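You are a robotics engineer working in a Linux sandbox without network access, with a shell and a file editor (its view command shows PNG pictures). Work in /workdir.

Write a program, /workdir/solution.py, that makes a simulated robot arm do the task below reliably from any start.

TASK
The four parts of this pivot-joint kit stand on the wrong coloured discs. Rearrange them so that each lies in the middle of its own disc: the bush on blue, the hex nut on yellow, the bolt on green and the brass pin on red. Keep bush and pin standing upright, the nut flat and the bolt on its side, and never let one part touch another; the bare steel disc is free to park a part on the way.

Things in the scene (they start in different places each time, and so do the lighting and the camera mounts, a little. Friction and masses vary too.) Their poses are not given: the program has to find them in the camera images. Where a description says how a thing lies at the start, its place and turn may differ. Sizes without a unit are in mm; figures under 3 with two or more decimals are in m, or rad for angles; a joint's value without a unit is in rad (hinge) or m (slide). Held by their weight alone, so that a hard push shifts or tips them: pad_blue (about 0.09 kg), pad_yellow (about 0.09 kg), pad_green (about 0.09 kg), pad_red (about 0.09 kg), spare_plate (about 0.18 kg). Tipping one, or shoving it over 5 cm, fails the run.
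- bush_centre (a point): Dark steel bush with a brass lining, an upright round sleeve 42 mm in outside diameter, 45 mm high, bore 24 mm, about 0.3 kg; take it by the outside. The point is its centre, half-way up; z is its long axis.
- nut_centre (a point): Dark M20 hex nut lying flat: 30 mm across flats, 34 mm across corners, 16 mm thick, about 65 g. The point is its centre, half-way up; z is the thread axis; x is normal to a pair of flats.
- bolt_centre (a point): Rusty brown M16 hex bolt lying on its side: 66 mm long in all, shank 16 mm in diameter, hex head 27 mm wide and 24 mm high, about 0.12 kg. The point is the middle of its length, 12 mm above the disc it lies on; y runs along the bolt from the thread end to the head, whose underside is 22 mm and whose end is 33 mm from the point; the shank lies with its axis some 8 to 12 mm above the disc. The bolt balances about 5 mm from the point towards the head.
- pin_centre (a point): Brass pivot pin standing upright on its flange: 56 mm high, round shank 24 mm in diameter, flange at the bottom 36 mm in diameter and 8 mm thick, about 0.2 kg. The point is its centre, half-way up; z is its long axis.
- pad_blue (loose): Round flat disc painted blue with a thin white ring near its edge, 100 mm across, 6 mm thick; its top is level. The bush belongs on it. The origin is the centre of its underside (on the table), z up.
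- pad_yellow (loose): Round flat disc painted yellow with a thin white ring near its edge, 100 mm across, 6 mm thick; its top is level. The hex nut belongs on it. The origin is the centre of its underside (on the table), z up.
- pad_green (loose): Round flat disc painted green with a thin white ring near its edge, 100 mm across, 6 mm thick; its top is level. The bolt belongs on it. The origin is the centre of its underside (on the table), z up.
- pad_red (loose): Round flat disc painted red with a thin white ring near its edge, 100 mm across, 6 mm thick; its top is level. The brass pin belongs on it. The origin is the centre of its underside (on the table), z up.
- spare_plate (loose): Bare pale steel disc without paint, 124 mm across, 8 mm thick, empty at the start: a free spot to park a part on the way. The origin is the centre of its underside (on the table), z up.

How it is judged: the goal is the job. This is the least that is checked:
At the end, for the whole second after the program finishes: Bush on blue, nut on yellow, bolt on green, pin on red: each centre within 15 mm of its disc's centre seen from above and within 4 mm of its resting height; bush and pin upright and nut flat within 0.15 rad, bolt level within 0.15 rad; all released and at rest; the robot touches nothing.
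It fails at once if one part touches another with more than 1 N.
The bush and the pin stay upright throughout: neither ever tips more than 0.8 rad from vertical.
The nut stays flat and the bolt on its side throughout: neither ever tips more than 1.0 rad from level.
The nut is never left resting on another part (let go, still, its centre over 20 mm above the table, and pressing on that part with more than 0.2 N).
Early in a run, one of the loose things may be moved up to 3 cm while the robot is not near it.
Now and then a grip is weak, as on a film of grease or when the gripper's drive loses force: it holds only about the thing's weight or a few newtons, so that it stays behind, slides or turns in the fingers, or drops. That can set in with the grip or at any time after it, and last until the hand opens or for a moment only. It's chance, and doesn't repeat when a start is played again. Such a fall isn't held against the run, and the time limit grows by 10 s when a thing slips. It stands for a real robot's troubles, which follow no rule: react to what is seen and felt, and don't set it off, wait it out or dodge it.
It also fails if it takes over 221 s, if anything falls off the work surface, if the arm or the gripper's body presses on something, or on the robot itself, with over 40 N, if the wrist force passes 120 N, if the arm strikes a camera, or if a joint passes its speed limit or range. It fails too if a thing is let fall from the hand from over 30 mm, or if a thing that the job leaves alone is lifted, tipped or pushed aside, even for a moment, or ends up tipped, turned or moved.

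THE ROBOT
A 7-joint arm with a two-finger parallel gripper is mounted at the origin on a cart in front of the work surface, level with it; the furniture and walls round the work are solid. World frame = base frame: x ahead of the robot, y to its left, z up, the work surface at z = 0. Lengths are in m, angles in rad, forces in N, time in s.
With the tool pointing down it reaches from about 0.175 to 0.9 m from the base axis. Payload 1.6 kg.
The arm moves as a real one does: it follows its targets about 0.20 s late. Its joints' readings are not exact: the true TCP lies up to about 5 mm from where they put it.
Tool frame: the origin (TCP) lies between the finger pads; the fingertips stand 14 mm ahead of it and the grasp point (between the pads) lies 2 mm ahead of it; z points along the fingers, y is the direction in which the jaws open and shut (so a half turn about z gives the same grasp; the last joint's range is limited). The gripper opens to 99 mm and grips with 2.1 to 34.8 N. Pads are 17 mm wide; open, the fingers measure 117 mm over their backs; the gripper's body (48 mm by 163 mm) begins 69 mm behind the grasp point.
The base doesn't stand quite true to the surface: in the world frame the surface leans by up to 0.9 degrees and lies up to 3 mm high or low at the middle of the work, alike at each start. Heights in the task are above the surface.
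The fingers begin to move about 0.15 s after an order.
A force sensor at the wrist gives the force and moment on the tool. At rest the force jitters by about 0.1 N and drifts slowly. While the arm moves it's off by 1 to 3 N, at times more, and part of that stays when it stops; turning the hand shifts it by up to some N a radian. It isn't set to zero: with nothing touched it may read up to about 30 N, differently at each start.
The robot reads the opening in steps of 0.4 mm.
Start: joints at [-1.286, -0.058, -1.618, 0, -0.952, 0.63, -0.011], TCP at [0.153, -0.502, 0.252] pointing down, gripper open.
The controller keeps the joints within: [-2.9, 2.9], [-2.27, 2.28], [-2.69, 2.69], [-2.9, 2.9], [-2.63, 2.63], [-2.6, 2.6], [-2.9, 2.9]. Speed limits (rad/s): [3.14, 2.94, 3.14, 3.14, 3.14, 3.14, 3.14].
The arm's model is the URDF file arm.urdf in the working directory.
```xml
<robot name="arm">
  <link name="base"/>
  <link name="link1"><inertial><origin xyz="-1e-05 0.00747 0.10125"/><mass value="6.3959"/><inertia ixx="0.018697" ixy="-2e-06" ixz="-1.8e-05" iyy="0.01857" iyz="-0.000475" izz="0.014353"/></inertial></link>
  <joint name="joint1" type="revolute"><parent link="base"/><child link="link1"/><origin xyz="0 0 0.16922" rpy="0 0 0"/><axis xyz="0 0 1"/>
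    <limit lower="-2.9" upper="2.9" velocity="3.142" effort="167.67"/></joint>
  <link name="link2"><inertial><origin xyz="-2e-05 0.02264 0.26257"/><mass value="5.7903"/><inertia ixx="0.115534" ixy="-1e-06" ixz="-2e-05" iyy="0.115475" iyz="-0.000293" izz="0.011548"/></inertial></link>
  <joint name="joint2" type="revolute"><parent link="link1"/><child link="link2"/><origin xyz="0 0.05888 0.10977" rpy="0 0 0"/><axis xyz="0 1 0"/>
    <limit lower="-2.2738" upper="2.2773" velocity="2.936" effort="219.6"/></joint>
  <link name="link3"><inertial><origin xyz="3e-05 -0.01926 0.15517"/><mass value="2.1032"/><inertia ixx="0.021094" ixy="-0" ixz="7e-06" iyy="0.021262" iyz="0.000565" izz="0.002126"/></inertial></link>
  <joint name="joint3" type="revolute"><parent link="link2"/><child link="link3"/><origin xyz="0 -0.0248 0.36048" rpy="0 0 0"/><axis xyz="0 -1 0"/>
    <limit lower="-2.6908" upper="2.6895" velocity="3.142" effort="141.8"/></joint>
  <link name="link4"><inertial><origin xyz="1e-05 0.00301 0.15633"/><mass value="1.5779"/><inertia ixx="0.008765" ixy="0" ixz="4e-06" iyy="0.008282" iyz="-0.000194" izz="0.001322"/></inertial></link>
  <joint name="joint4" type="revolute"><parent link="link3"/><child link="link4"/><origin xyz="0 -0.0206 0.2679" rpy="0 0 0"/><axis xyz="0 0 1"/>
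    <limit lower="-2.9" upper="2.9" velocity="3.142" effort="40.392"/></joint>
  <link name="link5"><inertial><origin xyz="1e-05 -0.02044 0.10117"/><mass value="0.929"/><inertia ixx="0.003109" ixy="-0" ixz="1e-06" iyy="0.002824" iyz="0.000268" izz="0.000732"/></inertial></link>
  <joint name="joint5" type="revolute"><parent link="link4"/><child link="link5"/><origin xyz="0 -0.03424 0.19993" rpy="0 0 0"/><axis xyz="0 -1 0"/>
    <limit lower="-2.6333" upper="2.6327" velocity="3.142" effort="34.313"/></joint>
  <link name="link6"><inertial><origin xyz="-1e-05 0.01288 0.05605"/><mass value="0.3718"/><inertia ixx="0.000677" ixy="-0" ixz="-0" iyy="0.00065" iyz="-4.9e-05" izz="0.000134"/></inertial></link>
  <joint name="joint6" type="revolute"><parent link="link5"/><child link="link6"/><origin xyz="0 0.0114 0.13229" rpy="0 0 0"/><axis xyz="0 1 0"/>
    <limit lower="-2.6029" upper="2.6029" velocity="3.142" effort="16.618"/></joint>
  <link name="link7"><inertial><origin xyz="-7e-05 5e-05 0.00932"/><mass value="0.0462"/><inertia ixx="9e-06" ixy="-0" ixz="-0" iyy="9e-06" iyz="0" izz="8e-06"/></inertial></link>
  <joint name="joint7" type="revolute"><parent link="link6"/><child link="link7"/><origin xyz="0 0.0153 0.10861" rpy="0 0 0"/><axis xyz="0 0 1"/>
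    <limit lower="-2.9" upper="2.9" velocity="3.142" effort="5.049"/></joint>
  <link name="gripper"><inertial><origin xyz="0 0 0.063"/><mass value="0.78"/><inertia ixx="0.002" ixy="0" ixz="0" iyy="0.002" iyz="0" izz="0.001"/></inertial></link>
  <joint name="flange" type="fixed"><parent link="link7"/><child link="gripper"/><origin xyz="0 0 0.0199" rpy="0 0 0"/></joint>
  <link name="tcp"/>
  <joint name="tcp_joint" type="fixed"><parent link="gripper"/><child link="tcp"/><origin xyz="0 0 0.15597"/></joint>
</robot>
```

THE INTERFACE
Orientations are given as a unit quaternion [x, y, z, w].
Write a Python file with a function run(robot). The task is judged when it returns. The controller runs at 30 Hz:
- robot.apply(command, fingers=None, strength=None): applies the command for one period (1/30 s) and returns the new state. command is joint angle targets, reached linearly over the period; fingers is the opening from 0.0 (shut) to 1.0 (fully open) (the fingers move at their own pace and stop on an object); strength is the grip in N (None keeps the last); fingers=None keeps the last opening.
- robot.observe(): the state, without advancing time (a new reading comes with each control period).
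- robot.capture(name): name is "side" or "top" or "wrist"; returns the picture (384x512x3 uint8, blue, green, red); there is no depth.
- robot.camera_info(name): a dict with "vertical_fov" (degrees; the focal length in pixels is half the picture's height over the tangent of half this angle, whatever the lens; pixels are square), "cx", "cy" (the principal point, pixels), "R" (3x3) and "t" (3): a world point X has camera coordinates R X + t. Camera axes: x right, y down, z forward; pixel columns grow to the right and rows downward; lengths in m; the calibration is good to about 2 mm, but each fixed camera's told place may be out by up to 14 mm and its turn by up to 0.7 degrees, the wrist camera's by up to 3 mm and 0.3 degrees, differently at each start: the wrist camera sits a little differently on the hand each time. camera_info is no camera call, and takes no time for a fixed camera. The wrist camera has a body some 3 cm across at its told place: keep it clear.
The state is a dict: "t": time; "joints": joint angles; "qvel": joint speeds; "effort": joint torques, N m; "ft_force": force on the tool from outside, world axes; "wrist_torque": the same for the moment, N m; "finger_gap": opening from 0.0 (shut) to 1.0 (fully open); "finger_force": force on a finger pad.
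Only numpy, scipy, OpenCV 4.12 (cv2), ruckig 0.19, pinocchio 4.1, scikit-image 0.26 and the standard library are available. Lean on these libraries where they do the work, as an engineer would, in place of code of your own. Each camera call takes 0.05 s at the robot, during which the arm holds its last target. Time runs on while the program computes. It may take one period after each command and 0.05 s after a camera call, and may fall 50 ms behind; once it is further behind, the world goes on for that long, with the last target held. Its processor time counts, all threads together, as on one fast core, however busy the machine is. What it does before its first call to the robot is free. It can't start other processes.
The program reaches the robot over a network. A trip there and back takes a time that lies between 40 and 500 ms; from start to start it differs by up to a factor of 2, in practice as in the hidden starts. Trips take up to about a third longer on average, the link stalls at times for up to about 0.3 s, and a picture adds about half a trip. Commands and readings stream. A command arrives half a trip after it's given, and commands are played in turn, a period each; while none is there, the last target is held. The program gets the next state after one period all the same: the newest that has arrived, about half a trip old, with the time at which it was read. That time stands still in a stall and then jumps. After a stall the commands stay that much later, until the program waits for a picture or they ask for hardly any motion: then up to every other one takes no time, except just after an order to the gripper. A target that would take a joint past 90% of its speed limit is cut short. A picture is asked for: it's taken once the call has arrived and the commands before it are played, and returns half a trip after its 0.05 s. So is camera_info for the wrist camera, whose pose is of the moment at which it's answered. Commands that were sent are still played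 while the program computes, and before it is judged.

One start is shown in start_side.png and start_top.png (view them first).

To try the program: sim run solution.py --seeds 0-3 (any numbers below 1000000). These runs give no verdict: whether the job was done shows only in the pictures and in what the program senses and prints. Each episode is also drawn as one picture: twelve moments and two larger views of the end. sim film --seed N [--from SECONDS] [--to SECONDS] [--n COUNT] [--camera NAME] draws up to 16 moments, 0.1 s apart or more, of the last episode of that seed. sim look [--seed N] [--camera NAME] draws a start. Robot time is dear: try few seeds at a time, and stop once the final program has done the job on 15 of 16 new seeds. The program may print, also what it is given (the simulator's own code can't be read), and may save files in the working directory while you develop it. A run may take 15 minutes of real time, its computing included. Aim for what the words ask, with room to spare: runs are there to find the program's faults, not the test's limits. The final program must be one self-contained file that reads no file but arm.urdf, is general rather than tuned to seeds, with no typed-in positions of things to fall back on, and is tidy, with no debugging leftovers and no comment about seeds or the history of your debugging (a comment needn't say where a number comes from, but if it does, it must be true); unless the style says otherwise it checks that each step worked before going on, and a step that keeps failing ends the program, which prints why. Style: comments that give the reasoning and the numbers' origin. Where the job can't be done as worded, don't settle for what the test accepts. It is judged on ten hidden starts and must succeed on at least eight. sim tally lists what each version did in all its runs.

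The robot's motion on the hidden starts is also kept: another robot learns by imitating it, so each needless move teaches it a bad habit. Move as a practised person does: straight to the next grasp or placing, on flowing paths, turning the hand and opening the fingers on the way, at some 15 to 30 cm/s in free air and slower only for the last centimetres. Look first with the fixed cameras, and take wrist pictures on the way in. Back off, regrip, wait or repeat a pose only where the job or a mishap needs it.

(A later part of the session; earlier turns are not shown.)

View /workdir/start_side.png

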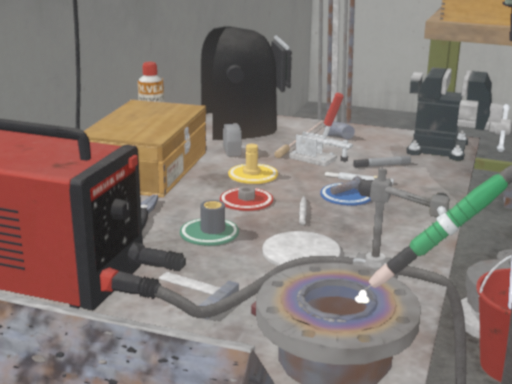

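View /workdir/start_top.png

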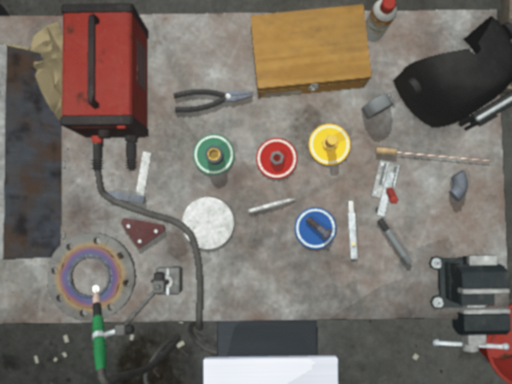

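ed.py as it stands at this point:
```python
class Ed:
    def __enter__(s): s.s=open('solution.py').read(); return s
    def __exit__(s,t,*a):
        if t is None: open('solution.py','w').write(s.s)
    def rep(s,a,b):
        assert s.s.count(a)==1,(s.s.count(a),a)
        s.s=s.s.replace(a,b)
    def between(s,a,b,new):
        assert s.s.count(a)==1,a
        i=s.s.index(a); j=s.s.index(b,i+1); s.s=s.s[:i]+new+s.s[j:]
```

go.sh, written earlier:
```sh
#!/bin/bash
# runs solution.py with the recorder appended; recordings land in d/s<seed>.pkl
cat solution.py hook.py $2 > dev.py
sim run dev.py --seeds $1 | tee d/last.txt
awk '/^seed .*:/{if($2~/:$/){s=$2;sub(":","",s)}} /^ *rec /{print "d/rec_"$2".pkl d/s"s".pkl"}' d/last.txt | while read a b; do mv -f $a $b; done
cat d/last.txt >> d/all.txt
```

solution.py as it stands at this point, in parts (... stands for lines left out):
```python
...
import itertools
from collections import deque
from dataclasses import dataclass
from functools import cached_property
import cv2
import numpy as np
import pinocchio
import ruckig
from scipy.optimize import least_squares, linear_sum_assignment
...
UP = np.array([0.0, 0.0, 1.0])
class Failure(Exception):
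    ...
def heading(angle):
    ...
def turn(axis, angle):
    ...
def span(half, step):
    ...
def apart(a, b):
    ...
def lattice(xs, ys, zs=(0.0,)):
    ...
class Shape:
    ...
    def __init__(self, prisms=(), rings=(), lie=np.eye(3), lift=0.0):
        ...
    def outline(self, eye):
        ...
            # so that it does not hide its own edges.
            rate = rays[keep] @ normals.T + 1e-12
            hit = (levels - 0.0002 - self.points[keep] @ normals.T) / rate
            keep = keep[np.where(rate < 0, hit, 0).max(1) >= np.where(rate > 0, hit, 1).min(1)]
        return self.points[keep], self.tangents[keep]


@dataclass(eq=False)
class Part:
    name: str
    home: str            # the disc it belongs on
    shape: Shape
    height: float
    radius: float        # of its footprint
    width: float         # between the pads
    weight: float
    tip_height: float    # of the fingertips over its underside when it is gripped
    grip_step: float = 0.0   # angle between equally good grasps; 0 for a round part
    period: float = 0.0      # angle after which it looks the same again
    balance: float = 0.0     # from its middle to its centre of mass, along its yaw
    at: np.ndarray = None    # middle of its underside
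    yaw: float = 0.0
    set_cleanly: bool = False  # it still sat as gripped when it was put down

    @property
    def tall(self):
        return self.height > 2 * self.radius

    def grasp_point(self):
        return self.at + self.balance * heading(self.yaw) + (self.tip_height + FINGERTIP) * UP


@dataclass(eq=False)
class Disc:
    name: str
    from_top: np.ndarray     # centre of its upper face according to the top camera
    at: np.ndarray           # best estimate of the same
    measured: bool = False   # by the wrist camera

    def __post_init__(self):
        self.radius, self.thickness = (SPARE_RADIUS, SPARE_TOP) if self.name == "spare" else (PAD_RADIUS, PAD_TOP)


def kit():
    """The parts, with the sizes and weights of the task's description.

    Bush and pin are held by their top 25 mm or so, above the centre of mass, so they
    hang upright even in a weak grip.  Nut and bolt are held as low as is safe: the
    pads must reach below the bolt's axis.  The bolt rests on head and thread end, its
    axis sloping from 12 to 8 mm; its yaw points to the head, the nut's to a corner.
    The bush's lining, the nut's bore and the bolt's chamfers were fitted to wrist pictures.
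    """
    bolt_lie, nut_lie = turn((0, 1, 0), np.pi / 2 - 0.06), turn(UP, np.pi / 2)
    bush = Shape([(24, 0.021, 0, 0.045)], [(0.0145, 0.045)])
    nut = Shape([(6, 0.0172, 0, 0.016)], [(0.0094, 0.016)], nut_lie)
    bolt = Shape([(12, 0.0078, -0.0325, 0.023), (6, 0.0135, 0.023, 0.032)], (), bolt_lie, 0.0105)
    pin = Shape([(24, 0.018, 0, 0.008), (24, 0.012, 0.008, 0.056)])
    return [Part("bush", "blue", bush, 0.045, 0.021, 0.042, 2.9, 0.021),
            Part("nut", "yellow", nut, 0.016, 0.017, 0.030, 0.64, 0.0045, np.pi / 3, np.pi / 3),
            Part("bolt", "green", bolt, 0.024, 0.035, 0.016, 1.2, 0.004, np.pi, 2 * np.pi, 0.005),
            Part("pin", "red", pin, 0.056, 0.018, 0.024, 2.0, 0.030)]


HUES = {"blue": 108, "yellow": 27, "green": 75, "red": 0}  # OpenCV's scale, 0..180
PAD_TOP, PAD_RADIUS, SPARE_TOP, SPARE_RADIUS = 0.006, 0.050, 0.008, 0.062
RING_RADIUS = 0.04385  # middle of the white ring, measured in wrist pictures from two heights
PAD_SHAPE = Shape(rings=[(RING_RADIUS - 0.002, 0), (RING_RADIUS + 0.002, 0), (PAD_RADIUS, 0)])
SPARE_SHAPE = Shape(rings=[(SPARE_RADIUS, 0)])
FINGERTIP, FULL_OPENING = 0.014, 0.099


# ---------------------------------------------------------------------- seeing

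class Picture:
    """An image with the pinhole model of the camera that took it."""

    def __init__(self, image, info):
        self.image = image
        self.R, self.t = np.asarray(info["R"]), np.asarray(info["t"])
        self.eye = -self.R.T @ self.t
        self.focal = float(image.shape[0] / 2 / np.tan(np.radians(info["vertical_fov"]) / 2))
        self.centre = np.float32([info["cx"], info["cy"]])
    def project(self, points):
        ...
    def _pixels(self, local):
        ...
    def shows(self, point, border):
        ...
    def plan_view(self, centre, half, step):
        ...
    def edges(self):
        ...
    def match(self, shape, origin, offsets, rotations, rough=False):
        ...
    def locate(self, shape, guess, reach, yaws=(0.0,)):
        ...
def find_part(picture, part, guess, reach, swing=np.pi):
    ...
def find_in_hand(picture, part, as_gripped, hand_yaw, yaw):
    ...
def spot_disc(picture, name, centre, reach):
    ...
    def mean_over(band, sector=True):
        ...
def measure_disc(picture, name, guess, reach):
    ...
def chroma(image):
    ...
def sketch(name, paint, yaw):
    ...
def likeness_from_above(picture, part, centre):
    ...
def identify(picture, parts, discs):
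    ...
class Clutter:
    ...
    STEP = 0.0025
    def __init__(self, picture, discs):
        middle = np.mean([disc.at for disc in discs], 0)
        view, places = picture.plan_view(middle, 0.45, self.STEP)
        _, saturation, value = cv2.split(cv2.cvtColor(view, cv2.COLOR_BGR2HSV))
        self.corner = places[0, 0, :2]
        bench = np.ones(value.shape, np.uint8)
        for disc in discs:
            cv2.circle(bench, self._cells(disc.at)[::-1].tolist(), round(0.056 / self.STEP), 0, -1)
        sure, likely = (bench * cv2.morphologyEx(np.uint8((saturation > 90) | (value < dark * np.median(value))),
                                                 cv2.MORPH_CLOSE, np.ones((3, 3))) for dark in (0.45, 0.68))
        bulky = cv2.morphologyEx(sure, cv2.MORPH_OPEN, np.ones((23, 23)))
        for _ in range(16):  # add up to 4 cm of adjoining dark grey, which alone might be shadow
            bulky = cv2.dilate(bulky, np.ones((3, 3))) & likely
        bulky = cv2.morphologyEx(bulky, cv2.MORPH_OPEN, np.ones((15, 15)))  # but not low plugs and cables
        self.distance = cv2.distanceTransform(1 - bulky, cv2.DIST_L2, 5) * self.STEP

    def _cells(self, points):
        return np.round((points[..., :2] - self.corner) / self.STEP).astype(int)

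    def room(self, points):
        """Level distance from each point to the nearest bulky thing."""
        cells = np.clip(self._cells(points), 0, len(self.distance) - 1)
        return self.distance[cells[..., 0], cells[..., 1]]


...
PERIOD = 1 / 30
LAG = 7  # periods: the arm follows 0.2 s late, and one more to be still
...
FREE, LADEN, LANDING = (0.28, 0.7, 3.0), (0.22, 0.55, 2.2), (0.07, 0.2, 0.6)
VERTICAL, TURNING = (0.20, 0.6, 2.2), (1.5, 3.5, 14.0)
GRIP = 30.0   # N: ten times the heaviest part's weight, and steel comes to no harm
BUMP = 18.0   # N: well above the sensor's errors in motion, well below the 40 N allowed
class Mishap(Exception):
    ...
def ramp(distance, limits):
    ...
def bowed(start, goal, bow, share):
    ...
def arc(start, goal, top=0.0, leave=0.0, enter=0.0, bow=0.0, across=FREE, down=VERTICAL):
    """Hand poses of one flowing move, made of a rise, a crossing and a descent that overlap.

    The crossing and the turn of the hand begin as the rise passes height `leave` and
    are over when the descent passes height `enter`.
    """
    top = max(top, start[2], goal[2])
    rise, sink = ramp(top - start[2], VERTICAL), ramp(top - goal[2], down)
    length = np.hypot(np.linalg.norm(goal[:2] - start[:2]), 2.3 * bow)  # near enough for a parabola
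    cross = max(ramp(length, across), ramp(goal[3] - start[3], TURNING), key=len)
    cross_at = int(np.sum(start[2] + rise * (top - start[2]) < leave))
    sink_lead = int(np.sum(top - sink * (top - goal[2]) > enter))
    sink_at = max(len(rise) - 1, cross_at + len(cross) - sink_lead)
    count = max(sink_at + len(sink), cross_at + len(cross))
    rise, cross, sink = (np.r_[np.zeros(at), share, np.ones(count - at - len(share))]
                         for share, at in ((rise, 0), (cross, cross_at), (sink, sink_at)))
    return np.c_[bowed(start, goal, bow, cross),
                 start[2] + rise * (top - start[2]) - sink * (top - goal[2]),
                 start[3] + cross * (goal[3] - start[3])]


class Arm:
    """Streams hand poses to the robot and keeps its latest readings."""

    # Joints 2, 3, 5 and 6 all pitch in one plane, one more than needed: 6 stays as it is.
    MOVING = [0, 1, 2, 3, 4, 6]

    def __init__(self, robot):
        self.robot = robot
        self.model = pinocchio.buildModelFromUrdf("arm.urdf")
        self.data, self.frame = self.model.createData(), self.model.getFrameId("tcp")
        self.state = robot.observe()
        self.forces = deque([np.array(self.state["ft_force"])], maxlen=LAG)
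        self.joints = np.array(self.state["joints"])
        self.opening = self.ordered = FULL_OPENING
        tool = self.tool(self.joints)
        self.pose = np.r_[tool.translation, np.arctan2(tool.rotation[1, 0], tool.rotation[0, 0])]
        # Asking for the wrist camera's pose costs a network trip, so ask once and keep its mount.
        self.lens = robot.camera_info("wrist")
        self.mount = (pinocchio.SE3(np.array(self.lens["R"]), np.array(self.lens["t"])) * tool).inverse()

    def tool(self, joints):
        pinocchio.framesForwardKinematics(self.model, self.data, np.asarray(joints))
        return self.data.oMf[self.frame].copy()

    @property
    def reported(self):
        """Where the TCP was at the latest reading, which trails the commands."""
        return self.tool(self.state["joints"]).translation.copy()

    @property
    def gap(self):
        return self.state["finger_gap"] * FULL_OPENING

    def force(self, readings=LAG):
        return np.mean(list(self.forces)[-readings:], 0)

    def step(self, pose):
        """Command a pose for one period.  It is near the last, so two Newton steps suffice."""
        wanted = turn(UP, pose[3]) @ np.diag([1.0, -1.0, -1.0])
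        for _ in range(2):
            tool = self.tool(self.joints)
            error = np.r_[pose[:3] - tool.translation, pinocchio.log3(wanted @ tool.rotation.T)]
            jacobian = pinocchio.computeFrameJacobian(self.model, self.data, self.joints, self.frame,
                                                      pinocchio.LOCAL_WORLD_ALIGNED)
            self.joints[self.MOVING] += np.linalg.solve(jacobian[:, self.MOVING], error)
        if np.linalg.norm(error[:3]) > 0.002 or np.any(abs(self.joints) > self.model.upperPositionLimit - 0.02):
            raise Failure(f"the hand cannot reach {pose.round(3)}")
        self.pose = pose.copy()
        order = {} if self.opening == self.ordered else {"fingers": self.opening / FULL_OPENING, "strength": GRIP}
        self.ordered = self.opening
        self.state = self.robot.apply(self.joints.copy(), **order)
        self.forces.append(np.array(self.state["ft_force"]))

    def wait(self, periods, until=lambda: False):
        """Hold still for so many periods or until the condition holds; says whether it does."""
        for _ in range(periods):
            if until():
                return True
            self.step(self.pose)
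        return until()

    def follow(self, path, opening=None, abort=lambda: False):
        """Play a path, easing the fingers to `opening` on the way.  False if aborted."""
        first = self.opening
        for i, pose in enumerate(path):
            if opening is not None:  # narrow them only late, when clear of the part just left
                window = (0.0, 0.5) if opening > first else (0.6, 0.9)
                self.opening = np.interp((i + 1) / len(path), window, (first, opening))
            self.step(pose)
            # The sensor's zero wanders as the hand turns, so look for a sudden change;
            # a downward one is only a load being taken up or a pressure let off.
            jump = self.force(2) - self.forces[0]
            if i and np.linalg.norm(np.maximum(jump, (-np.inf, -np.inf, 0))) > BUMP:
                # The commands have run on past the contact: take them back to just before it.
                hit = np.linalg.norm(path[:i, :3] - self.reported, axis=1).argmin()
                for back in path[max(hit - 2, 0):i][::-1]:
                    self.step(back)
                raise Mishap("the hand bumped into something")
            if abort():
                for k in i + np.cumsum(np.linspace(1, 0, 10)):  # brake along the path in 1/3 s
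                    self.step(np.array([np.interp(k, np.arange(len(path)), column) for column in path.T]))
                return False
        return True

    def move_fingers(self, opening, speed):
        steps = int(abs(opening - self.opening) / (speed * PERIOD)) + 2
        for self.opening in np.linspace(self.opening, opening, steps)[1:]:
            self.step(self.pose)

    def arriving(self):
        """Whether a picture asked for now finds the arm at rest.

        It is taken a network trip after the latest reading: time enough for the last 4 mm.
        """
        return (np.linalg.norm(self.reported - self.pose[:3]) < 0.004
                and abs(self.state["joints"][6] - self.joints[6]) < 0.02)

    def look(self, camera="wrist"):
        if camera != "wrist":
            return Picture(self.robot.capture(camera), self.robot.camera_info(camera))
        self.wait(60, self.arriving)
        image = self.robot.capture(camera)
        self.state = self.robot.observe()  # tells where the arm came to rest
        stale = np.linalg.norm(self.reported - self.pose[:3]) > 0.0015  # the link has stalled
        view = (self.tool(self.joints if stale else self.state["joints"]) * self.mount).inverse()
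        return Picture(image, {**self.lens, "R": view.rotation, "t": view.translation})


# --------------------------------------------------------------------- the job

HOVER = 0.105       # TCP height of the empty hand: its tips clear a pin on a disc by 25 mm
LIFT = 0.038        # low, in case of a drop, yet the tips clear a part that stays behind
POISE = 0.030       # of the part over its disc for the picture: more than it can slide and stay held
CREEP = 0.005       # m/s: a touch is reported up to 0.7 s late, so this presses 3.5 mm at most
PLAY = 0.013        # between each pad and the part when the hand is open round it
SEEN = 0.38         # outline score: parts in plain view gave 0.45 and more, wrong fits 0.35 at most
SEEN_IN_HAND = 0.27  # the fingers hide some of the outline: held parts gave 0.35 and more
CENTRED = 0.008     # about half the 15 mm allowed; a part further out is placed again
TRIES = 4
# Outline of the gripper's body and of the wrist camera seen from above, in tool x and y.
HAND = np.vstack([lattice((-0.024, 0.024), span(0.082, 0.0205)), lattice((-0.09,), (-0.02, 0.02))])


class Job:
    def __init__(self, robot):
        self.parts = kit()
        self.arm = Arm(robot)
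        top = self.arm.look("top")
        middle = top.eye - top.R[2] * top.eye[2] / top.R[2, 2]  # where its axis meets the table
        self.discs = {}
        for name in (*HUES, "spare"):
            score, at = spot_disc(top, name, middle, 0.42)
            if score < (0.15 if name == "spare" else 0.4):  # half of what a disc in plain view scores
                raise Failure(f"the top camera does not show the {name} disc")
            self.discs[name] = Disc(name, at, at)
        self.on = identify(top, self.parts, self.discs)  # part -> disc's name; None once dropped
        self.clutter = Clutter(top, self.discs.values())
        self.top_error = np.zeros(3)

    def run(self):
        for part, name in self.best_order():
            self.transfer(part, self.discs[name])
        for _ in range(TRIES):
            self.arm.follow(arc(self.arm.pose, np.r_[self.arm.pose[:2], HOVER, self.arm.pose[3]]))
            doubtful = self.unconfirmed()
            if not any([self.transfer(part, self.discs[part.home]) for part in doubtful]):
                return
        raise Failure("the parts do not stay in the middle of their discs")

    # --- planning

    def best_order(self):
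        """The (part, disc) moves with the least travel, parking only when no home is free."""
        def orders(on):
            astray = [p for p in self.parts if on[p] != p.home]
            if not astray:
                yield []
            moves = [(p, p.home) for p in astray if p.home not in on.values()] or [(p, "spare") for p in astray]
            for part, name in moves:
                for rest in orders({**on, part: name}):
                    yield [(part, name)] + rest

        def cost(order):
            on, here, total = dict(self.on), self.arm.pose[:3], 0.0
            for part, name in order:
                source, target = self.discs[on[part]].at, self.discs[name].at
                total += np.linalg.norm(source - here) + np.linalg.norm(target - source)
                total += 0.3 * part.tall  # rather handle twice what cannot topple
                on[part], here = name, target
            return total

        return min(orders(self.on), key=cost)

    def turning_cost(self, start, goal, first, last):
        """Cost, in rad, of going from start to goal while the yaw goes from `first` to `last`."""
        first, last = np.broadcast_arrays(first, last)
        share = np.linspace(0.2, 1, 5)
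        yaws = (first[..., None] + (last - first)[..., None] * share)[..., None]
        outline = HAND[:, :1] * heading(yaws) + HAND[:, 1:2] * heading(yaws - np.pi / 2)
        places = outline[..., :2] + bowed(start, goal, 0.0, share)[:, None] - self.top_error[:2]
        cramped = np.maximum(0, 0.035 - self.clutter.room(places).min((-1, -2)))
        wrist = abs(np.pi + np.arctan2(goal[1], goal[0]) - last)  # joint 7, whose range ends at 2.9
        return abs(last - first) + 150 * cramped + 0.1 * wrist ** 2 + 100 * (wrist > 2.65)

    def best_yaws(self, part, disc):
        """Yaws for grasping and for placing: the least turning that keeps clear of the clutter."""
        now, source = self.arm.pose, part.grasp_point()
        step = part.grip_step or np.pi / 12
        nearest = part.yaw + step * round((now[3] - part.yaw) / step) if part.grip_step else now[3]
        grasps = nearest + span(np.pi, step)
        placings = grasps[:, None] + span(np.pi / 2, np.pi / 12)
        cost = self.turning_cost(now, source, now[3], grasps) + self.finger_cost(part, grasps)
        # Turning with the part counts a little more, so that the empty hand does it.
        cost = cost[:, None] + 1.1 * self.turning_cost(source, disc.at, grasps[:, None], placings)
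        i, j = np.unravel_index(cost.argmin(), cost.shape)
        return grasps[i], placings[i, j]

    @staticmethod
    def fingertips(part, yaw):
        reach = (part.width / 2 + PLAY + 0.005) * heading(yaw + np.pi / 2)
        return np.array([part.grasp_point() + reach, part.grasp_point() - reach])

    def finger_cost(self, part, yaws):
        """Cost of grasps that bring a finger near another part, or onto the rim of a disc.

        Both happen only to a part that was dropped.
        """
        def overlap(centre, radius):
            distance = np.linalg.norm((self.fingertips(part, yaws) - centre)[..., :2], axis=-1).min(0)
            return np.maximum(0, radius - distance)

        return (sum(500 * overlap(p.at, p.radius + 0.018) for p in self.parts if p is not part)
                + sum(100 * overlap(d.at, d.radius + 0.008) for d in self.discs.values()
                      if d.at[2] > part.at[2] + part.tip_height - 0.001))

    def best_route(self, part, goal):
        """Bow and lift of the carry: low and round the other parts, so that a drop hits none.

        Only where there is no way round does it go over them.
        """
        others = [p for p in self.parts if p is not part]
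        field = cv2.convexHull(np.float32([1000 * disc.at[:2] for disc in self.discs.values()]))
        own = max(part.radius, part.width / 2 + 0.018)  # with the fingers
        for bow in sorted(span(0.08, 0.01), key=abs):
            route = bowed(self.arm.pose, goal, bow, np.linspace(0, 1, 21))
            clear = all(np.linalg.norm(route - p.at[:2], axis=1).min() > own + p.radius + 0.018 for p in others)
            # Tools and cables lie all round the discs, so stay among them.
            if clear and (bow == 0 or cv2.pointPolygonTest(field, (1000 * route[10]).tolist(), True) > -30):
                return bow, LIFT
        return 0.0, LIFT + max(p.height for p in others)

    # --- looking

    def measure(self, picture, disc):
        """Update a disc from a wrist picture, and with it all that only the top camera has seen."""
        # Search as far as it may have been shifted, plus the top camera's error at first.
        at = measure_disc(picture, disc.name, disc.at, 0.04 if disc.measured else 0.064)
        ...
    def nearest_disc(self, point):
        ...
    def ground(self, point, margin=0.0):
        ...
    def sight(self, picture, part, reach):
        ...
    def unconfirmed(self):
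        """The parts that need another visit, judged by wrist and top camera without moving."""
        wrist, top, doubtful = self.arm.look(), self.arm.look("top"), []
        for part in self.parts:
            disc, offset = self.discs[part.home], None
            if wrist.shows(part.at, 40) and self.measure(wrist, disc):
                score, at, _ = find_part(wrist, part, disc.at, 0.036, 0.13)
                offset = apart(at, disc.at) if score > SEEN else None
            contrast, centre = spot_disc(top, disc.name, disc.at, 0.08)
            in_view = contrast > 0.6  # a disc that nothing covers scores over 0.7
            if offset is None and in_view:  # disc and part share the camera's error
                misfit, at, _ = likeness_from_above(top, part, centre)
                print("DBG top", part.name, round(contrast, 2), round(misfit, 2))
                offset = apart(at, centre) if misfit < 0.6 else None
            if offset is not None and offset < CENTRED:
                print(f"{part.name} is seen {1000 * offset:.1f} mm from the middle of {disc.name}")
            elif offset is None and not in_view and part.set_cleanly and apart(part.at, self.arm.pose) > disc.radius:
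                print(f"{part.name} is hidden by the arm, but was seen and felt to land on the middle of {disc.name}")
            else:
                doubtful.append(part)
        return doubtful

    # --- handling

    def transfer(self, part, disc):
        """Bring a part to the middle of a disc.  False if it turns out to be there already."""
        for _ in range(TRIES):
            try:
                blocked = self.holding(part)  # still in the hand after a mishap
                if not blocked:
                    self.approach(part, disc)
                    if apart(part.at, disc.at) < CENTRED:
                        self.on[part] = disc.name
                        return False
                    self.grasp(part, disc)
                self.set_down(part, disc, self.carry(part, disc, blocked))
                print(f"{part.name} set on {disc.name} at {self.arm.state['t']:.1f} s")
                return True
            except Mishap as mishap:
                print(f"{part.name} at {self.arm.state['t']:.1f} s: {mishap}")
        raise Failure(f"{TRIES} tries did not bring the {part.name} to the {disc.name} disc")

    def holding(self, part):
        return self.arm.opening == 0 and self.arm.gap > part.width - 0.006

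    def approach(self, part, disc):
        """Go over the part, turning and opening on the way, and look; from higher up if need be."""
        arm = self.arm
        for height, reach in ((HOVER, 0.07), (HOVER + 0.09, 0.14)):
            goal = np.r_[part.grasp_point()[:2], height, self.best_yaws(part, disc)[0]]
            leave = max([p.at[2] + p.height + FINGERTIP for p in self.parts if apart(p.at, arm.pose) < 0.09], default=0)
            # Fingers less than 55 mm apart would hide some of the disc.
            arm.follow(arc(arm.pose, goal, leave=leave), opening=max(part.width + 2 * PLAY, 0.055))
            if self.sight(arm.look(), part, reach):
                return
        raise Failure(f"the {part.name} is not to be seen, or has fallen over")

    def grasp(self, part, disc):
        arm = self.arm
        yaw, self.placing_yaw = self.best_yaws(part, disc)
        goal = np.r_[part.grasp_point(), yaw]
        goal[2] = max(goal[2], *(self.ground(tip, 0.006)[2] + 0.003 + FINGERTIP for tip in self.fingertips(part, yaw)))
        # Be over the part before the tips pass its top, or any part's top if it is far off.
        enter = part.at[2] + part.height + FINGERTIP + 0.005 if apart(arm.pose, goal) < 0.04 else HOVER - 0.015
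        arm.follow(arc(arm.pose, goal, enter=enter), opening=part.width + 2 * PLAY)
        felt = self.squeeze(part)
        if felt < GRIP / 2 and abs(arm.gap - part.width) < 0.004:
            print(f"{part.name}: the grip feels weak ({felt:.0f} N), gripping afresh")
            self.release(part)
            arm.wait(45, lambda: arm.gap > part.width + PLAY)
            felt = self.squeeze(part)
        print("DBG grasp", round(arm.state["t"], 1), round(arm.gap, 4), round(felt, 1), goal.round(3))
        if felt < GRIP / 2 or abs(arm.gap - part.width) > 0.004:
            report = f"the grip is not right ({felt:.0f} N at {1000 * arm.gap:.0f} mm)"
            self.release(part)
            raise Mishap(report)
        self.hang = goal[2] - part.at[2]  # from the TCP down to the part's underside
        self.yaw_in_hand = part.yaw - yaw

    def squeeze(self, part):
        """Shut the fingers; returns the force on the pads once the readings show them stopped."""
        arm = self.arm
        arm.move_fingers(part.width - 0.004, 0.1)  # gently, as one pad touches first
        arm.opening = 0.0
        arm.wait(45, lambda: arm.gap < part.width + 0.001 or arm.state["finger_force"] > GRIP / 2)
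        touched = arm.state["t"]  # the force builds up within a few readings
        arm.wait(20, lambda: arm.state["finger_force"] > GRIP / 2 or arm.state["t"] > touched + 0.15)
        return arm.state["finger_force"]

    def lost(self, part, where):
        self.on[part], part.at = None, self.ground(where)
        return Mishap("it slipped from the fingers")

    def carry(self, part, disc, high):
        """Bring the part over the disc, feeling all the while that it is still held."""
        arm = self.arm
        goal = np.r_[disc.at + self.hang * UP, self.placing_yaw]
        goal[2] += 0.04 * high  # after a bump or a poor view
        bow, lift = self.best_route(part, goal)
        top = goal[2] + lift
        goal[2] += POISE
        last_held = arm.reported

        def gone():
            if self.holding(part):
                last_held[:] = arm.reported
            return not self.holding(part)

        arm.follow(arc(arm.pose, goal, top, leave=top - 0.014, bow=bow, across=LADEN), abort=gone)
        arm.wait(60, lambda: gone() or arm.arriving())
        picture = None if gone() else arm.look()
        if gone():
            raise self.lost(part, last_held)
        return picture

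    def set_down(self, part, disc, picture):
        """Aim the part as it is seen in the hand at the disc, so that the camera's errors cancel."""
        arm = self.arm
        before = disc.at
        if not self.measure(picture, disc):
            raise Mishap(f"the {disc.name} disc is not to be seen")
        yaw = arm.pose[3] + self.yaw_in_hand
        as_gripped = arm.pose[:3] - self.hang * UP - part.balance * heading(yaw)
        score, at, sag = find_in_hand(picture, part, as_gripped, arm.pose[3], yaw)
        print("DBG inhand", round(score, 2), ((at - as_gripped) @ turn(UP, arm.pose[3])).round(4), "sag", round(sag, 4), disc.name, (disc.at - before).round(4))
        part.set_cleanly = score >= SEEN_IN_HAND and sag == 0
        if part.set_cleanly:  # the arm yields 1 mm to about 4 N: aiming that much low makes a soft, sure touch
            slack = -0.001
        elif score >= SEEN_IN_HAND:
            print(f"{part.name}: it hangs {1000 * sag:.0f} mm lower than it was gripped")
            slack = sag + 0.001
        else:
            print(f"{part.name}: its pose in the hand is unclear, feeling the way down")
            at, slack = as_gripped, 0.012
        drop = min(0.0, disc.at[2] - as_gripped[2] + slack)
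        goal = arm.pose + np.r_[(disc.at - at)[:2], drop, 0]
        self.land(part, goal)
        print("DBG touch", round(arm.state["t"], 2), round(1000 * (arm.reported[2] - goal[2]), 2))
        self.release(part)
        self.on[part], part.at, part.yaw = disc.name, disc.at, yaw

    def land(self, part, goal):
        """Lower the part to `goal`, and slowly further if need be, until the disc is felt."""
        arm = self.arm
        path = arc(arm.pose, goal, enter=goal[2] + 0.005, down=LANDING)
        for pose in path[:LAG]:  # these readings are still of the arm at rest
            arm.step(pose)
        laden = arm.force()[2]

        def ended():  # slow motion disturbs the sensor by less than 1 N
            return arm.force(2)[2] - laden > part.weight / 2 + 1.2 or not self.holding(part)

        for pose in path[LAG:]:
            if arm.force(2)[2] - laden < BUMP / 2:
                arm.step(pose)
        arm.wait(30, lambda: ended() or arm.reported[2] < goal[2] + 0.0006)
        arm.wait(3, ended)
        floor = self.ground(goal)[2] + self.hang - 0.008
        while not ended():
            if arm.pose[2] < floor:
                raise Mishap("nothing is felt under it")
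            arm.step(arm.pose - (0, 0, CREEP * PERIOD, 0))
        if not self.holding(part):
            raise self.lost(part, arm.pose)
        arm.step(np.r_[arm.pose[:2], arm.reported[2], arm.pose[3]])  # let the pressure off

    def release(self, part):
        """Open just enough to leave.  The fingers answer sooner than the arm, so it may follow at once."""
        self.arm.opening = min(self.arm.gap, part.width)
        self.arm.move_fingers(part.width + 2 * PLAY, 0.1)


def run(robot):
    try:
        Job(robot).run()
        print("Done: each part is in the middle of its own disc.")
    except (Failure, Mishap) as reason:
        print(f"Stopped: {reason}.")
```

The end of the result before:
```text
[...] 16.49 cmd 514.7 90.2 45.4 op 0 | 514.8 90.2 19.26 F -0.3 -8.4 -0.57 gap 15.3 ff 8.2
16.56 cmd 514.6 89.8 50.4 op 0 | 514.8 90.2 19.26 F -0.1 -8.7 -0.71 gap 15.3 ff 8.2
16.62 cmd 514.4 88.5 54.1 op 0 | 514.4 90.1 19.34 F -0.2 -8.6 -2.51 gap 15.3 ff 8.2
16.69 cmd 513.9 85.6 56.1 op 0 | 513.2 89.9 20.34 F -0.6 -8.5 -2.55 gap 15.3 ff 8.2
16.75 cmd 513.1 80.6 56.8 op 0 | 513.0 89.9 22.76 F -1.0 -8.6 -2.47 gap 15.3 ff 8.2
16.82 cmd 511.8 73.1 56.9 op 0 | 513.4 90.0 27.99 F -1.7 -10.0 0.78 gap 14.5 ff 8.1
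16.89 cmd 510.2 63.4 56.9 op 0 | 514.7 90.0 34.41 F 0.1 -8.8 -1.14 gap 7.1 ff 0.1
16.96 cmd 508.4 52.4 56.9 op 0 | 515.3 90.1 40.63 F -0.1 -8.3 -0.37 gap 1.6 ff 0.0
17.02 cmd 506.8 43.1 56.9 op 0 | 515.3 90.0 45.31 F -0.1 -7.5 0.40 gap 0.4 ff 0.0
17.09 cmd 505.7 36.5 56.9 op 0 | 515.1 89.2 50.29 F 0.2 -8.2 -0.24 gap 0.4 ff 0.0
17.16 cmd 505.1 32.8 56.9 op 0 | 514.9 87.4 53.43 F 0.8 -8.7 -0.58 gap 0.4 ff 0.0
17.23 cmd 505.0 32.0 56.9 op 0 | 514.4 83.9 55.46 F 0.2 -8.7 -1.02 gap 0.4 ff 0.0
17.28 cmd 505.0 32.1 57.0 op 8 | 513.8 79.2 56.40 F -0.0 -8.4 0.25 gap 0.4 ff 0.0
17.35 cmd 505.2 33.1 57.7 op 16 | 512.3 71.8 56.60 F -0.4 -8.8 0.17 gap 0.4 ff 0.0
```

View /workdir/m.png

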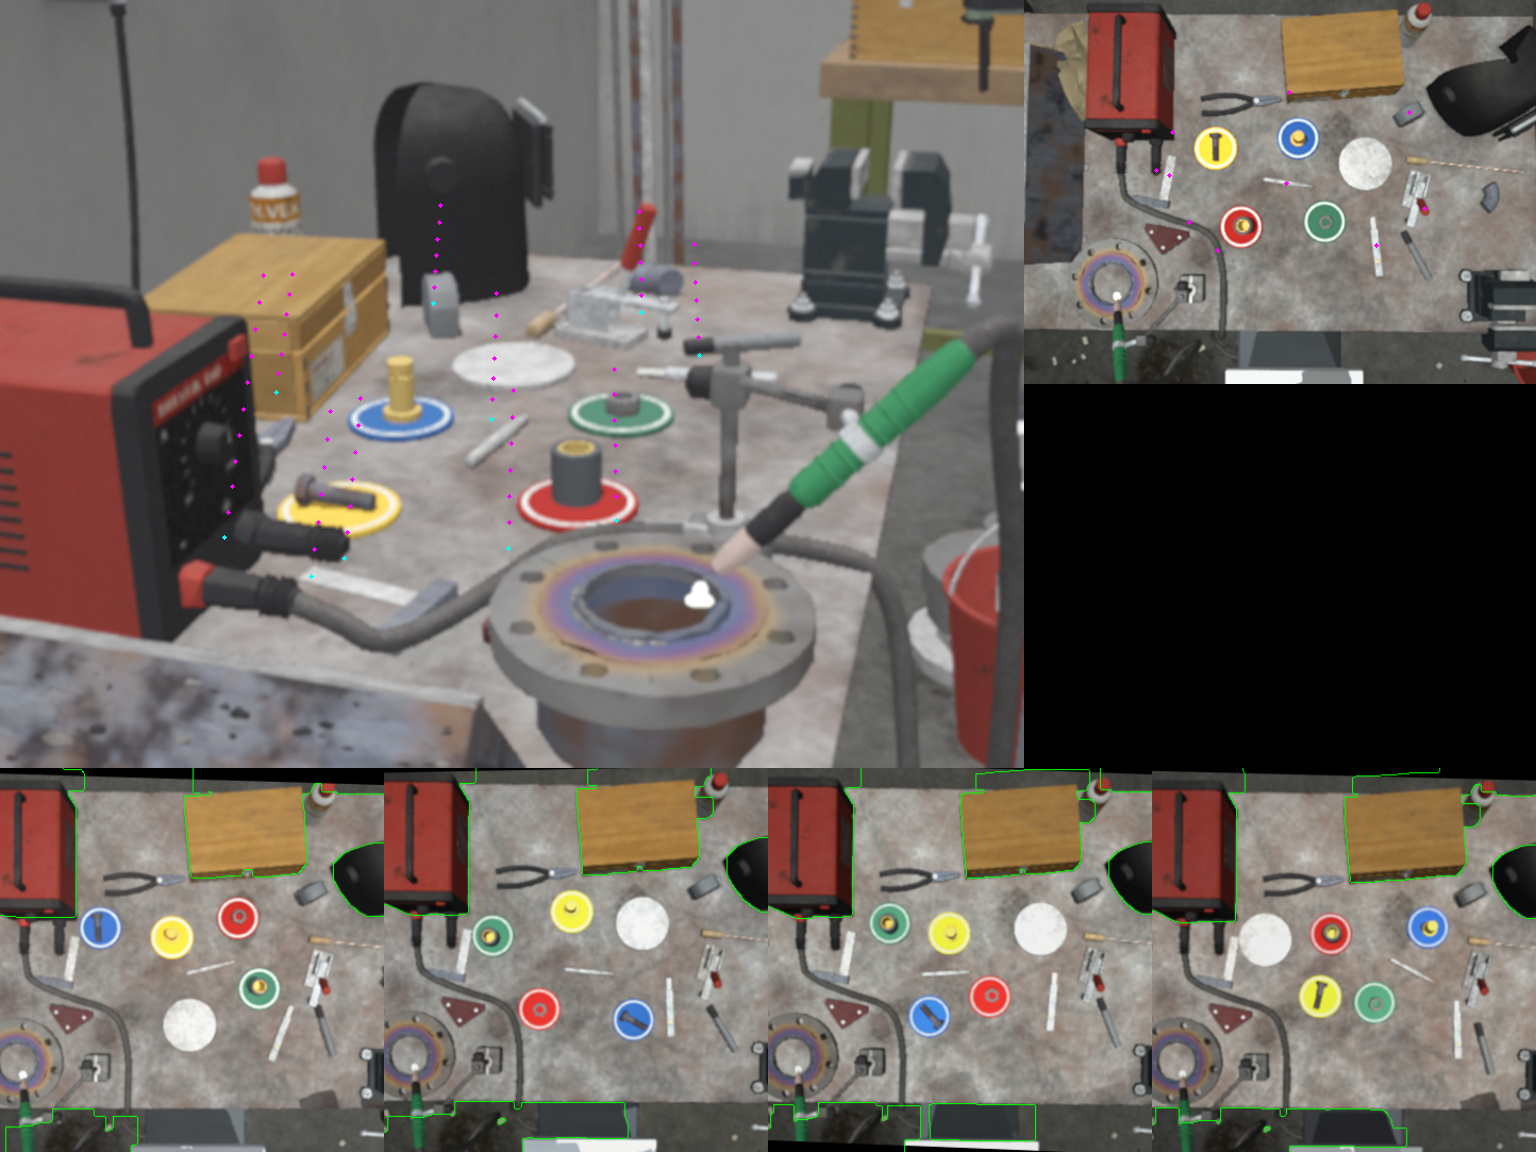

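```bash
cd /workdir; python - <<'E'
from ed import Ed
with Ed() as e:
    # grasps
    e.between('@dataclass(eq=False)\nclass Part:','@dataclass(eq=False)\nclass Disc','''@dataclass(eq=False)
class Part:
    name: str
    home: str                  # the disc it belongs on
    shape: Shape
    height: float
    radius: float              # of its footprint
    width: float               # between the pads
    weight: float
    tip_height: float          # of the fingertips over its underside when it is gripped
    grip_step: float = 0.0     # angle between equally good grasps; 0 for a round part
    period: float = 0.0        # angle after which it looks the same again
    balance: float = 0.0       # from its middle to its centre of mass, along its yaw
    length: float = 0.0        # between the pads, if it can also be taken by its ends
    at: np.ndarray = None      # middle of its underside
    yaw: float = 0.0
    set_cleanly: bool = False  # it still sat as gripped when it was put down

    @property
    def tall(self):
        return self.height > 2 * self.radius

    def grasps(self, hand_yaw):
        """The ways to take it within about half a turn of the hand."""
        def yaws(first, step):
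            return first + step * round((hand_yaw - first) / step) + span(np.pi, step)

        across = yaws(self.yaw, self.grip_step) if self.grip_step else yaws(hand_yaw, np.pi / 12)
        by_ends = yaws(self.yaw + np.pi / 2, np.pi) if self.length else ()
        middle = self.at + (self.tip_height + FINGERTIP) * UP
        return ([Grasp(np.r_[middle + self.balance * heading(self.yaw), yaw], self.width) for yaw in across]
                + [Grasp(np.r_[middle, yaw], self.length) for yaw in by_ends])


@dataclass(eq=False)
class Grasp:
    pose: np.ndarray
    width: float

    def fingertips(self):
        """Middles of the two open fingers, which are 9 mm thick."""
        return self.pose[:3] + np.outer((1, -1), heading(self.pose[3] + np.pi / 2)) * (self.width / 2 + PLAY + 0.0045)


''')
    e.rep("np.pi, 2 * np.pi, 0.005),","np.pi, 2 * np.pi, 0.005, 0.066),")
    e.rep("PLAY = 0.013        # between each pad and the part when the hand is open round it\n","")
    e.rep("FINGERTIP, FULL_OPENING = 0.014, 0.099\n","FINGERTIP, FULL_OPENING = 0.014, 0.099\nPLAY = 0.013  # between each open pad and the part: three times the wrist camera's worst error\n")
    e.between('        self.distance = cv2.distanceTransform','    def _cells','''        outside, inside = (cv2.distanceTransform(mask, cv2.DIST_L2, 5) for mask in (1 - bulky, bulky))
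        self.distance = (outside - inside) * self.STEP

''')
    e.rep('"""Level distance from each point to the nearest bulky thing."""','"""Level distance from each point to the nearest bulky thing; negative inside one."""')
    e.between("# Outline of the gripper's body","\n\nclass Job",'''# Outline from above, in tool x and y, of the gripper's body, the wrist and the wrist camera.
HAND = np.vstack([lattice((-0.024, 0.0, 0.024), span(0.082, 0.0205)), lattice((-0.04, 0.04), (-0.02, 0.02)),
                  lattice((-0.09, -0.065), (-0.02, 0.02))])
''')
    e.between('    def turning_cost(','    # --- looking','''    def room(self, places, yaws):
        """Least distance between hand and bulky clutter along routes (last axis of `yaws`)."""
        yaws = yaws[..., None]
        outline = HAND[:, :1] * heading(yaws) + HAND[:, 1:2] * heading(yaws - np.pi / 2)
        return self.clutter.room(outline[..., :2] + places[:, None, :2] - self.top_error[:2]).min((-1, -2))

    def turning_cost(self, start, goal, yaws):
        """Cost, in rad of turning, of going from pose `start` to `goal` for each final yaw."""
        share = np.linspace(0.125, 1, 8)
        room = self.room(bowed(start, goal, 0.0, share), start[3] + (yaws[:, None] - start[3]) * share)
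        cramped = np.maximum(0, 0.035 - room)  # enough for a thing shifted by 3 cm
        wrist = abs(np.pi + np.arctan2(goal[1], goal[0]) - yaws)  # joint 7, whose range ends at 2.9
        return abs(yaws - start[3]) + 60 * cramped + 6000 * cramped ** 2 + 0.1 * wrist ** 2 + 1000 * (wrist > 2.7)

    def best_placing(self, start, disc):
        """(Cost, yaw) of the best hand yaw to arrive over a disc with."""
        yaws = start[3] + span(np.pi / 2, np.pi / 12)
        return min(zip(self.turning_cost(start, disc.at, yaws), yaws))

    def best_grasp(self, part, disc):
        """The grasp with the least turning, before and after, that keeps clear of everything."""
        def cost(grasp):
            def overlap(centre, radius):
                return max(0, radius - min(apart(tip, centre) for tip in tips))

            tips = grasp.fingertips()
            return (self.turning_cost(self.arm.pose, grasp.pose, grasp.pose[3:])[0]
                    + 1.1 * self.best_placing(grasp.pose, disc)[0]  # rather turn with the hand empty
                    + 3.0 * (grasp.width > part.width)  # by the ends only if there is no room across
                    # Round a dropped part, a finger might meet another part or the rim of a disc.
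                    + sum(500 * overlap(p.at, p.radius + 0.018) for p in self.parts if p is not part)
                    + sum(100 * overlap(d.at, d.radius + 0.008) for d in self.discs.values()
                          if d.at[2] > part.at[2] + part.tip_height))

        return min(part.grasps(self.arm.pose[3]), key=cost)

    def best_route(self, part, goal):
        """Bow and lift of the carry: low and round the other parts, so that a drop hits none.

        Only where there is no way round does it go over them.
        """
        start, share = self.arm.pose, np.linspace(0, 1, 21)
        others = [p for p in self.parts if p is not part]
        field = cv2.convexHull(np.float32([1000 * disc.at[:2] for disc in self.discs.values()]))
        own = max(part.radius, self.held.width / 2 + 0.018)  # with the fingers
        for bow in sorted(span(0.08, 0.01), key=abs):
            route = bowed(start, goal, bow, share)
            if any(np.linalg.norm(route - p.at[:2], axis=1).min() < own + p.radius + 0.018 for p in others):
                continue
            # Tools and cables lie all round the discs, so a detour stays among them.
            if bow == 0 or (cv2.pointPolygonTest(field, (1000 * route[10]).tolist(), True) > -30
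                            and self.room(route, start[3] + share * (goal[3] - start[3])) > 0.015):
                return bow, LIFT
        return 0.0, LIFT + max(p.height for p in others)

    def checked(self, path):
        """A knock is felt too late to stop in time, so refuse a path that runs into the clutter."""
        print("DBG room", self.room(path, path[:, 3]).round(3), end="; ")
        if self.room(path, path[:, 3]) < -0.005:  # more than the blur of its outline
            raise Failure("there is no room for the hand beside the clutter")
        return path

''')
    e.between('            contrast, centre = spot_disc(top','            else:\n                doubtful','''            if offset is None:  # disc and part share the top camera's error
                contrast, centre = spot_disc(top, disc.name, disc.at, 0.08)
                misfit, at, _ = likeness_from_above(top, part, centre)
                print("DBG top", part.name, round(contrast, 2), round(misfit, 2), self.arm.hides(disc.at, top.eye))
                offset = apart(at, centre) if contrast > 0.6 and misfit < 0.5 else None  # true fits gave under 0.5
            if offset is not None and offset < CENTRED:
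                print(f"{part.name} is seen {1000 * offset:.0f} mm from the middle of {disc.name}")
            elif part.set_cleanly and self.arm.hides(disc.at, top.eye) and apart(part.at, self.arm.pose) > disc.radius:
                print(f"{part.name} is hidden by the arm, but was aimed at the middle of {disc.name} and felt to land")
''')
    e.rep('''    def force(self, readings''','''    def hides(self, point, eye):
        """Whether a link (up to 9 cm from the line of the joints) may cover a disc at `point`."""
        self.tool(self.joints)
        joints = np.array([frame.translation for frame in self.data.oMi])
        links = np.linspace(joints[:-1], joints[1:], 10).reshape(-1, 3)
        sight = (eye - point) / np.linalg.norm(eye - point)
        return np.linalg.norm(np.cross(links - point, sight), axis=1).min() < 0.09 + PAD_RADIUS

    def force(self, readings''')
    e.rep('''        self.top_error = np.zeros(3)
''','''        self.top_error = np.zeros(3)
        self.held = None  # the latest Grasp
''')
    e.between('    def transfer(self','def run(robot)','''    def transfer(self, part, disc):
        """Bring a part to the middle of a disc.  False if it turns out to be there already."""
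        for _ in range(TRIES):
            try:
                in_hand = self.holding()  # still, after a mishap
                if not in_hand:
                    self.approach(part, disc)
                    if apart(part.at, disc.at) < CENTRED:
                        self.on[part] = disc.name
                        return False
                    self.grasp(part, disc)
                self.set_down(part, disc, self.carry(part, disc, higher=in_hand))
                print(f"{part.name} set on {disc.name} at {self.arm.state['t']:.1f} s")
                return True
            except Mishap as mishap:
                print(f"{part.name} at {self.arm.state['t']:.1f} s: {mishap}")
        raise Failure(f"{TRIES} tries did not bring the {part.name} to the {disc.name} disc")

    def holding(self):
        """The fingers are told to shut fully, so they do if the part is gone."""
        return self.arm.opening == 0 and self.arm.gap > self.held.width - 0.006

    def approach(self, part, disc):
        """Go over the part, turning and opening on the way, and look; from higher up if need be."""
        arm = self.arm
        for height, reach in ((HOVER, 0.07), (HOVER + 0.09, 0.14)):
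            grasp = self.best_grasp(part, disc)
            goal = np.r_[grasp.pose[:2], height, grasp.pose[3]]
            leave = max([p.at[2] + p.height + FINGERTIP for p in self.parts if apart(p.at, arm.pose) < 0.09], default=0)
            # Fingers less than 55 mm apart would hide some of the disc.
            arm.follow(self.checked(arc(arm.pose, goal, leave=leave)), opening=max(grasp.width + 2 * PLAY, 0.055))
            if self.sight(arm.look(), part, reach):
                return
        raise Failure(f"the {part.name} is not to be seen, or has fallen over")

    def grasp(self, part, disc):
        arm = self.arm
        self.held = grasp = self.best_grasp(part, disc)
        grasp.pose[2] = max(grasp.pose[2], *(self.ground(tip, 0.006)[2] + 0.003 + FINGERTIP
                                             for tip in grasp.fingertips()))
        # Be over the part before the tips pass its top, or any part's top if it is far off.
        enter = part.at[2] + part.height + FINGERTIP + 0.005 if apart(arm.pose, grasp.pose) < 0.04 else HOVER - 0.015
        arm.follow(self.checked(arc(arm.pose, grasp.pose, enter=enter)), opening=grasp.width + 2 * PLAY)
        felt = self.squeeze()
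        if felt < GRIP / 2 and abs(arm.gap - grasp.width) < 0.004:
            print(f"{part.name}: the grip feels weak ({felt:.0f} N), gripping afresh")
            self.release()
            arm.wait(45, lambda: arm.gap > grasp.width + PLAY)
            felt = self.squeeze()
        print("DBG grasp", round(arm.state["t"], 1), round(arm.gap, 4), round(felt, 1), grasp.pose.round(3))
        if felt < GRIP / 2 or abs(arm.gap - grasp.width) > 0.004:
            report = f"the grip is not right ({felt:.0f} N at {1000 * arm.gap:.0f} mm)"
            self.release()
            raise Mishap(report)

    def squeeze(self):
        """Shut the fingers; returns the force on the pads once the readings show them stopped."""
        arm = self.arm
        arm.move_fingers(self.held.width - 0.004)
        arm.opening = 0.0
        arm.wait(45, lambda: arm.gap < self.held.width + 0.001 or arm.state["finger_force"] > GRIP / 2)
        touched = arm.state["t"]  # the force builds up within a few readings
        arm.wait(20, lambda: arm.state["finger_force"] > GRIP / 2 or arm.state["t"] > touched + 0.15)
        return arm.state["finger_force"]

    def release(self):
        """Open just enough to leave.  The fingers answer sooner than the arm, so it may follow at once."""
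        self.arm.opening = self.arm.gap
        self.arm.move_fingers(max(self.held.width + 2 * PLAY, self.arm.gap))

    def as_gripped(self, part):
        """Place and yaw of the part if it has not moved in the hand since it was taken up."""
        turned = self.arm.pose[3] - self.held.pose[3]
        return self.arm.pose[:3] + turn(UP, turned) @ (part.at - self.held.pose[:3]), part.yaw + turned

    def lost(self, part, where):
        self.on[part], part.at = None, self.ground(where)
        return Mishap("it slipped from the fingers")

    def carry(self, part, disc, higher):
        """Bring the part over the disc, feeling all the while that it is held, and take a picture."""
        arm = self.arm
        goal = np.r_[disc.at + (self.held.pose[2] - part.at[2]) * UP, self.best_placing(arm.pose, disc)[1]]
        goal[2] += 0.04 * higher  # after a bump or a poor view
        bow, lift = self.best_route(part, goal)
        top = goal[2] + lift
        goal[2] += POISE
        last_held = arm.reported

        def gone():
            if self.holding():
                last_held[:] = arm.reported
            return not self.holding()

        arm.follow(self.checked(arc(arm.pose, goal, top, leave=top - 0.014, bow=bow, across=LADEN)), abort=gone)
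        arm.wait(60, lambda: gone() or arm.arriving())
        picture = None if gone() else arm.look()
        if gone():
            raise self.lost(part, last_held)
        return picture

    def set_down(self, part, disc, picture):
        """Aim the part as it is seen in the hand at the disc, so that the camera's errors cancel."""
        arm = self.arm
        expected = disc.at
        if not self.measure(picture, disc):
            raise Mishap(f"the {disc.name} disc is not to be seen")
        if apart(disc.at, expected) > 0.01 and self.room(disc.at[None], arm.pose[3:]) < 0.012:
            raise Mishap(f"the {disc.name} disc lies nearer the clutter than thought")
        as_gripped, yaw = self.as_gripped(part)
        score, at, sag = find_in_hand(picture, part, as_gripped, arm.pose[3], yaw)
        print("DBG inhand", round(score, 2), ((at - as_gripped) @ turn(UP, arm.pose[3])).round(4), "sag", round(sag, 4), disc.name, (disc.at - expected).round(4))
        part.set_cleanly = score >= SEEN_IN_HAND and sag == 0
        if part.set_cleanly:  # the arm yields 1 mm to about 4 N: aiming that much low makes a soft, sure touch
            slack = -0.001
        elif score >= SEEN_IN_HAND:
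            print(f"{part.name}: it hangs {1000 * sag:.0f} mm lower than it was gripped")
            slack = sag + 0.001
        else:
            print(f"{part.name}: its pose in the hand is unclear, feeling the way down")
            at, slack = as_gripped, 0.012
        drop = disc.at[2] - as_gripped[2]
        floor = arm.pose[2] + drop - 0.008
        self.land(part, arm.pose + np.r_[(disc.at - at)[:2], min(0.0, drop + slack), 0], floor)
        print("DBG touch", round(1000 * (arm.reported[2] - floor - 0.008), 2), end=" ")
        self.release()
        self.on[part], part.at, part.yaw = disc.name, disc.at, yaw

    def land(self, part, goal, floor):
        """Lower the part to `goal`, and if need be slowly on towards `floor`, until the disc is felt."""
        arm = self.arm
        path = arc(arm.pose, goal, enter=goal[2] + 0.005, down=LANDING)
        for i in range(LAG):  # these readings are still of the arm at rest
            arm.step(path[min(i, len(path) - 1)])
        laden = arm.force()[2]

        def ended():  # slow motion disturbs the sensor by less than 1 N
            return arm.force(2)[2] - laden > part.weight / 2 + 1.2 or not self.holding()

        for pose in path[LAG:]:
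            if arm.force(2)[2] - laden > BUMP / 2:
                break
            arm.step(pose)
        arm.wait(30, lambda: ended() or arm.reported[2] < goal[2] + 0.0006)
        arm.wait(3, ended)
        while not ended():
            if arm.pose[2] < floor:
                raise Mishap("nothing is felt under it")
            arm.step(arm.pose - (0, 0, CREEP * PERIOD, 0))
        if not self.holding():
            raise self.lost(part, arm.pose)
        arm.step(np.r_[arm.pose[:2], arm.reported[2], arm.pose[3]])  # let the pressure off


''')
E
./go.sh 10,27,14,21 | cut -c1-170
```

```text
seed 10: stopped at 6.34 s: the program stopped with an error, or used up its computing time (6.34 s, 0.32 s of it while the program computed)
  peaks (forces smoothed over 0.04 s; joint_speed as a share of its limit): {'wrist_N': 0.74, 'joint_speed': 0.19}
  printed:
    Traceback (most recent call last):
      File "/workdir/dev.py", line 958, in run
        try: _run(robot)
             ~~~~^^^^^^^
      File "/workdir/dev.py", line 938, in run
        Job(robot).run()
        ~~~~~~~~~~~~~~^^
      File "/workdir/dev.py", line 621, in run
        self.transfer(part, self.discs[name])
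        ~~~~~~~~~~~~~^^^^^^^^^^^^^^^^^^^^^^^^
      File "/workdir/dev.py", line 792, in transfer
        self.grasp(part, disc)
        ~~~~~~~~~~^^^^^^^^^^^^
      File "/workdir/dev.py", line 825, in grasp
        felt = self.squeeze()
      File "/workdir/dev.py", line 840, in squeeze
        arm.move_fingers(self.held.width - 0.004)
        ~~~~~~~~~~~~~~~~^^^^^^^^^^^^^^^^^^^^^^^^^
    TypeError: Arm.move_fingers() missing 1 required positional argument: 'speed'
    rec c009ea
    DBG room 0.018; DBG sight nut 0.65 [ 0.0016 -0.0016  0.    ] 0.3 red [ 0.6919 -0.0849  0.0013] [ 0.0061  0.0042 -0.0047]
    DBG room 0.018; 
seed 27: stopped at 6.58 s: the program stopped with an error, or used up its computing time (6.58 s, 0.51 s of it while the program computed)
  peaks (forces smoothed over 0.04 s; joint_speed as a share of its limit): {'wrist_N': 0.72, 'joint_speed': 0.31}
  printed:
    Traceback (most recent call last):
      File "/workdir/dev.py", line 958, in run
        try: _run(robot)
             ~~~~^^^^^^^
      File "/workdir/dev.py", line 938, in run
        Job(robot).run()
        ~~~~~~~~~~~~~~^^
      File "/workdir/dev.py", line 621, in run
        self.transfer(part, self.discs[name])
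        ~~~~~~~~~~~~~^^^^^^^^^^^^^^^^^^^^^^^^
      File "/workdir/dev.py", line 792, in transfer
        self.grasp(part, disc)
        ~~~~~~~~~~^^^^^^^^^^^^
      File "/workdir/dev.py", line 825, in grasp
        felt = self.squeeze()
      File "/workdir/dev.py", line 840, in squeeze
        arm.move_fingers(self.held.width - 0.004)
        ~~~~~~~~~~~~~~~~^^^^^^^^^^^^^^^^^^^^^^^^^
    TypeError: Arm.move_fingers() missing 1 required positional argument: 'speed'
    rec 17ea3c
    DBG room 0.025; DBG sight nut 0.62 [0.     0.0048 0.    ] -0.19 green [ 0.6883 -0.1045  0.0022] [-0.0107  0.0073 -0.0038]
    DBG room 0.015; 
seed 14: ran (2.4 s, 0.42 s of it while the program computed)
  peaks (forces smoothed over 0.04 s; joint_speed as a share of its limit): {'wrist_N': 0.04, 'joint_speed': 0.0}
  printed:
    rec e0bc19
    DBG room -0.038; Stopped: there is no room for the hand beside the clutter.
seed 21: ran (2.33 s, 0.31 s of it while the program computed)
  peaks (forces smoothed over 0.04 s; joint_speed as a share of its limit): {'wrist_N': 0.04, 'joint_speed': 0.0}
  printed:
    rec c56849
    DBG room -0.037; Stopped: there is no room for the hand beside the clutter.
seed 10 drawn, picture: /workdir/pics/film_15_10.png
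seed 27 drawn, picture: /workdir/pics/film_15_27.png
4 run
```

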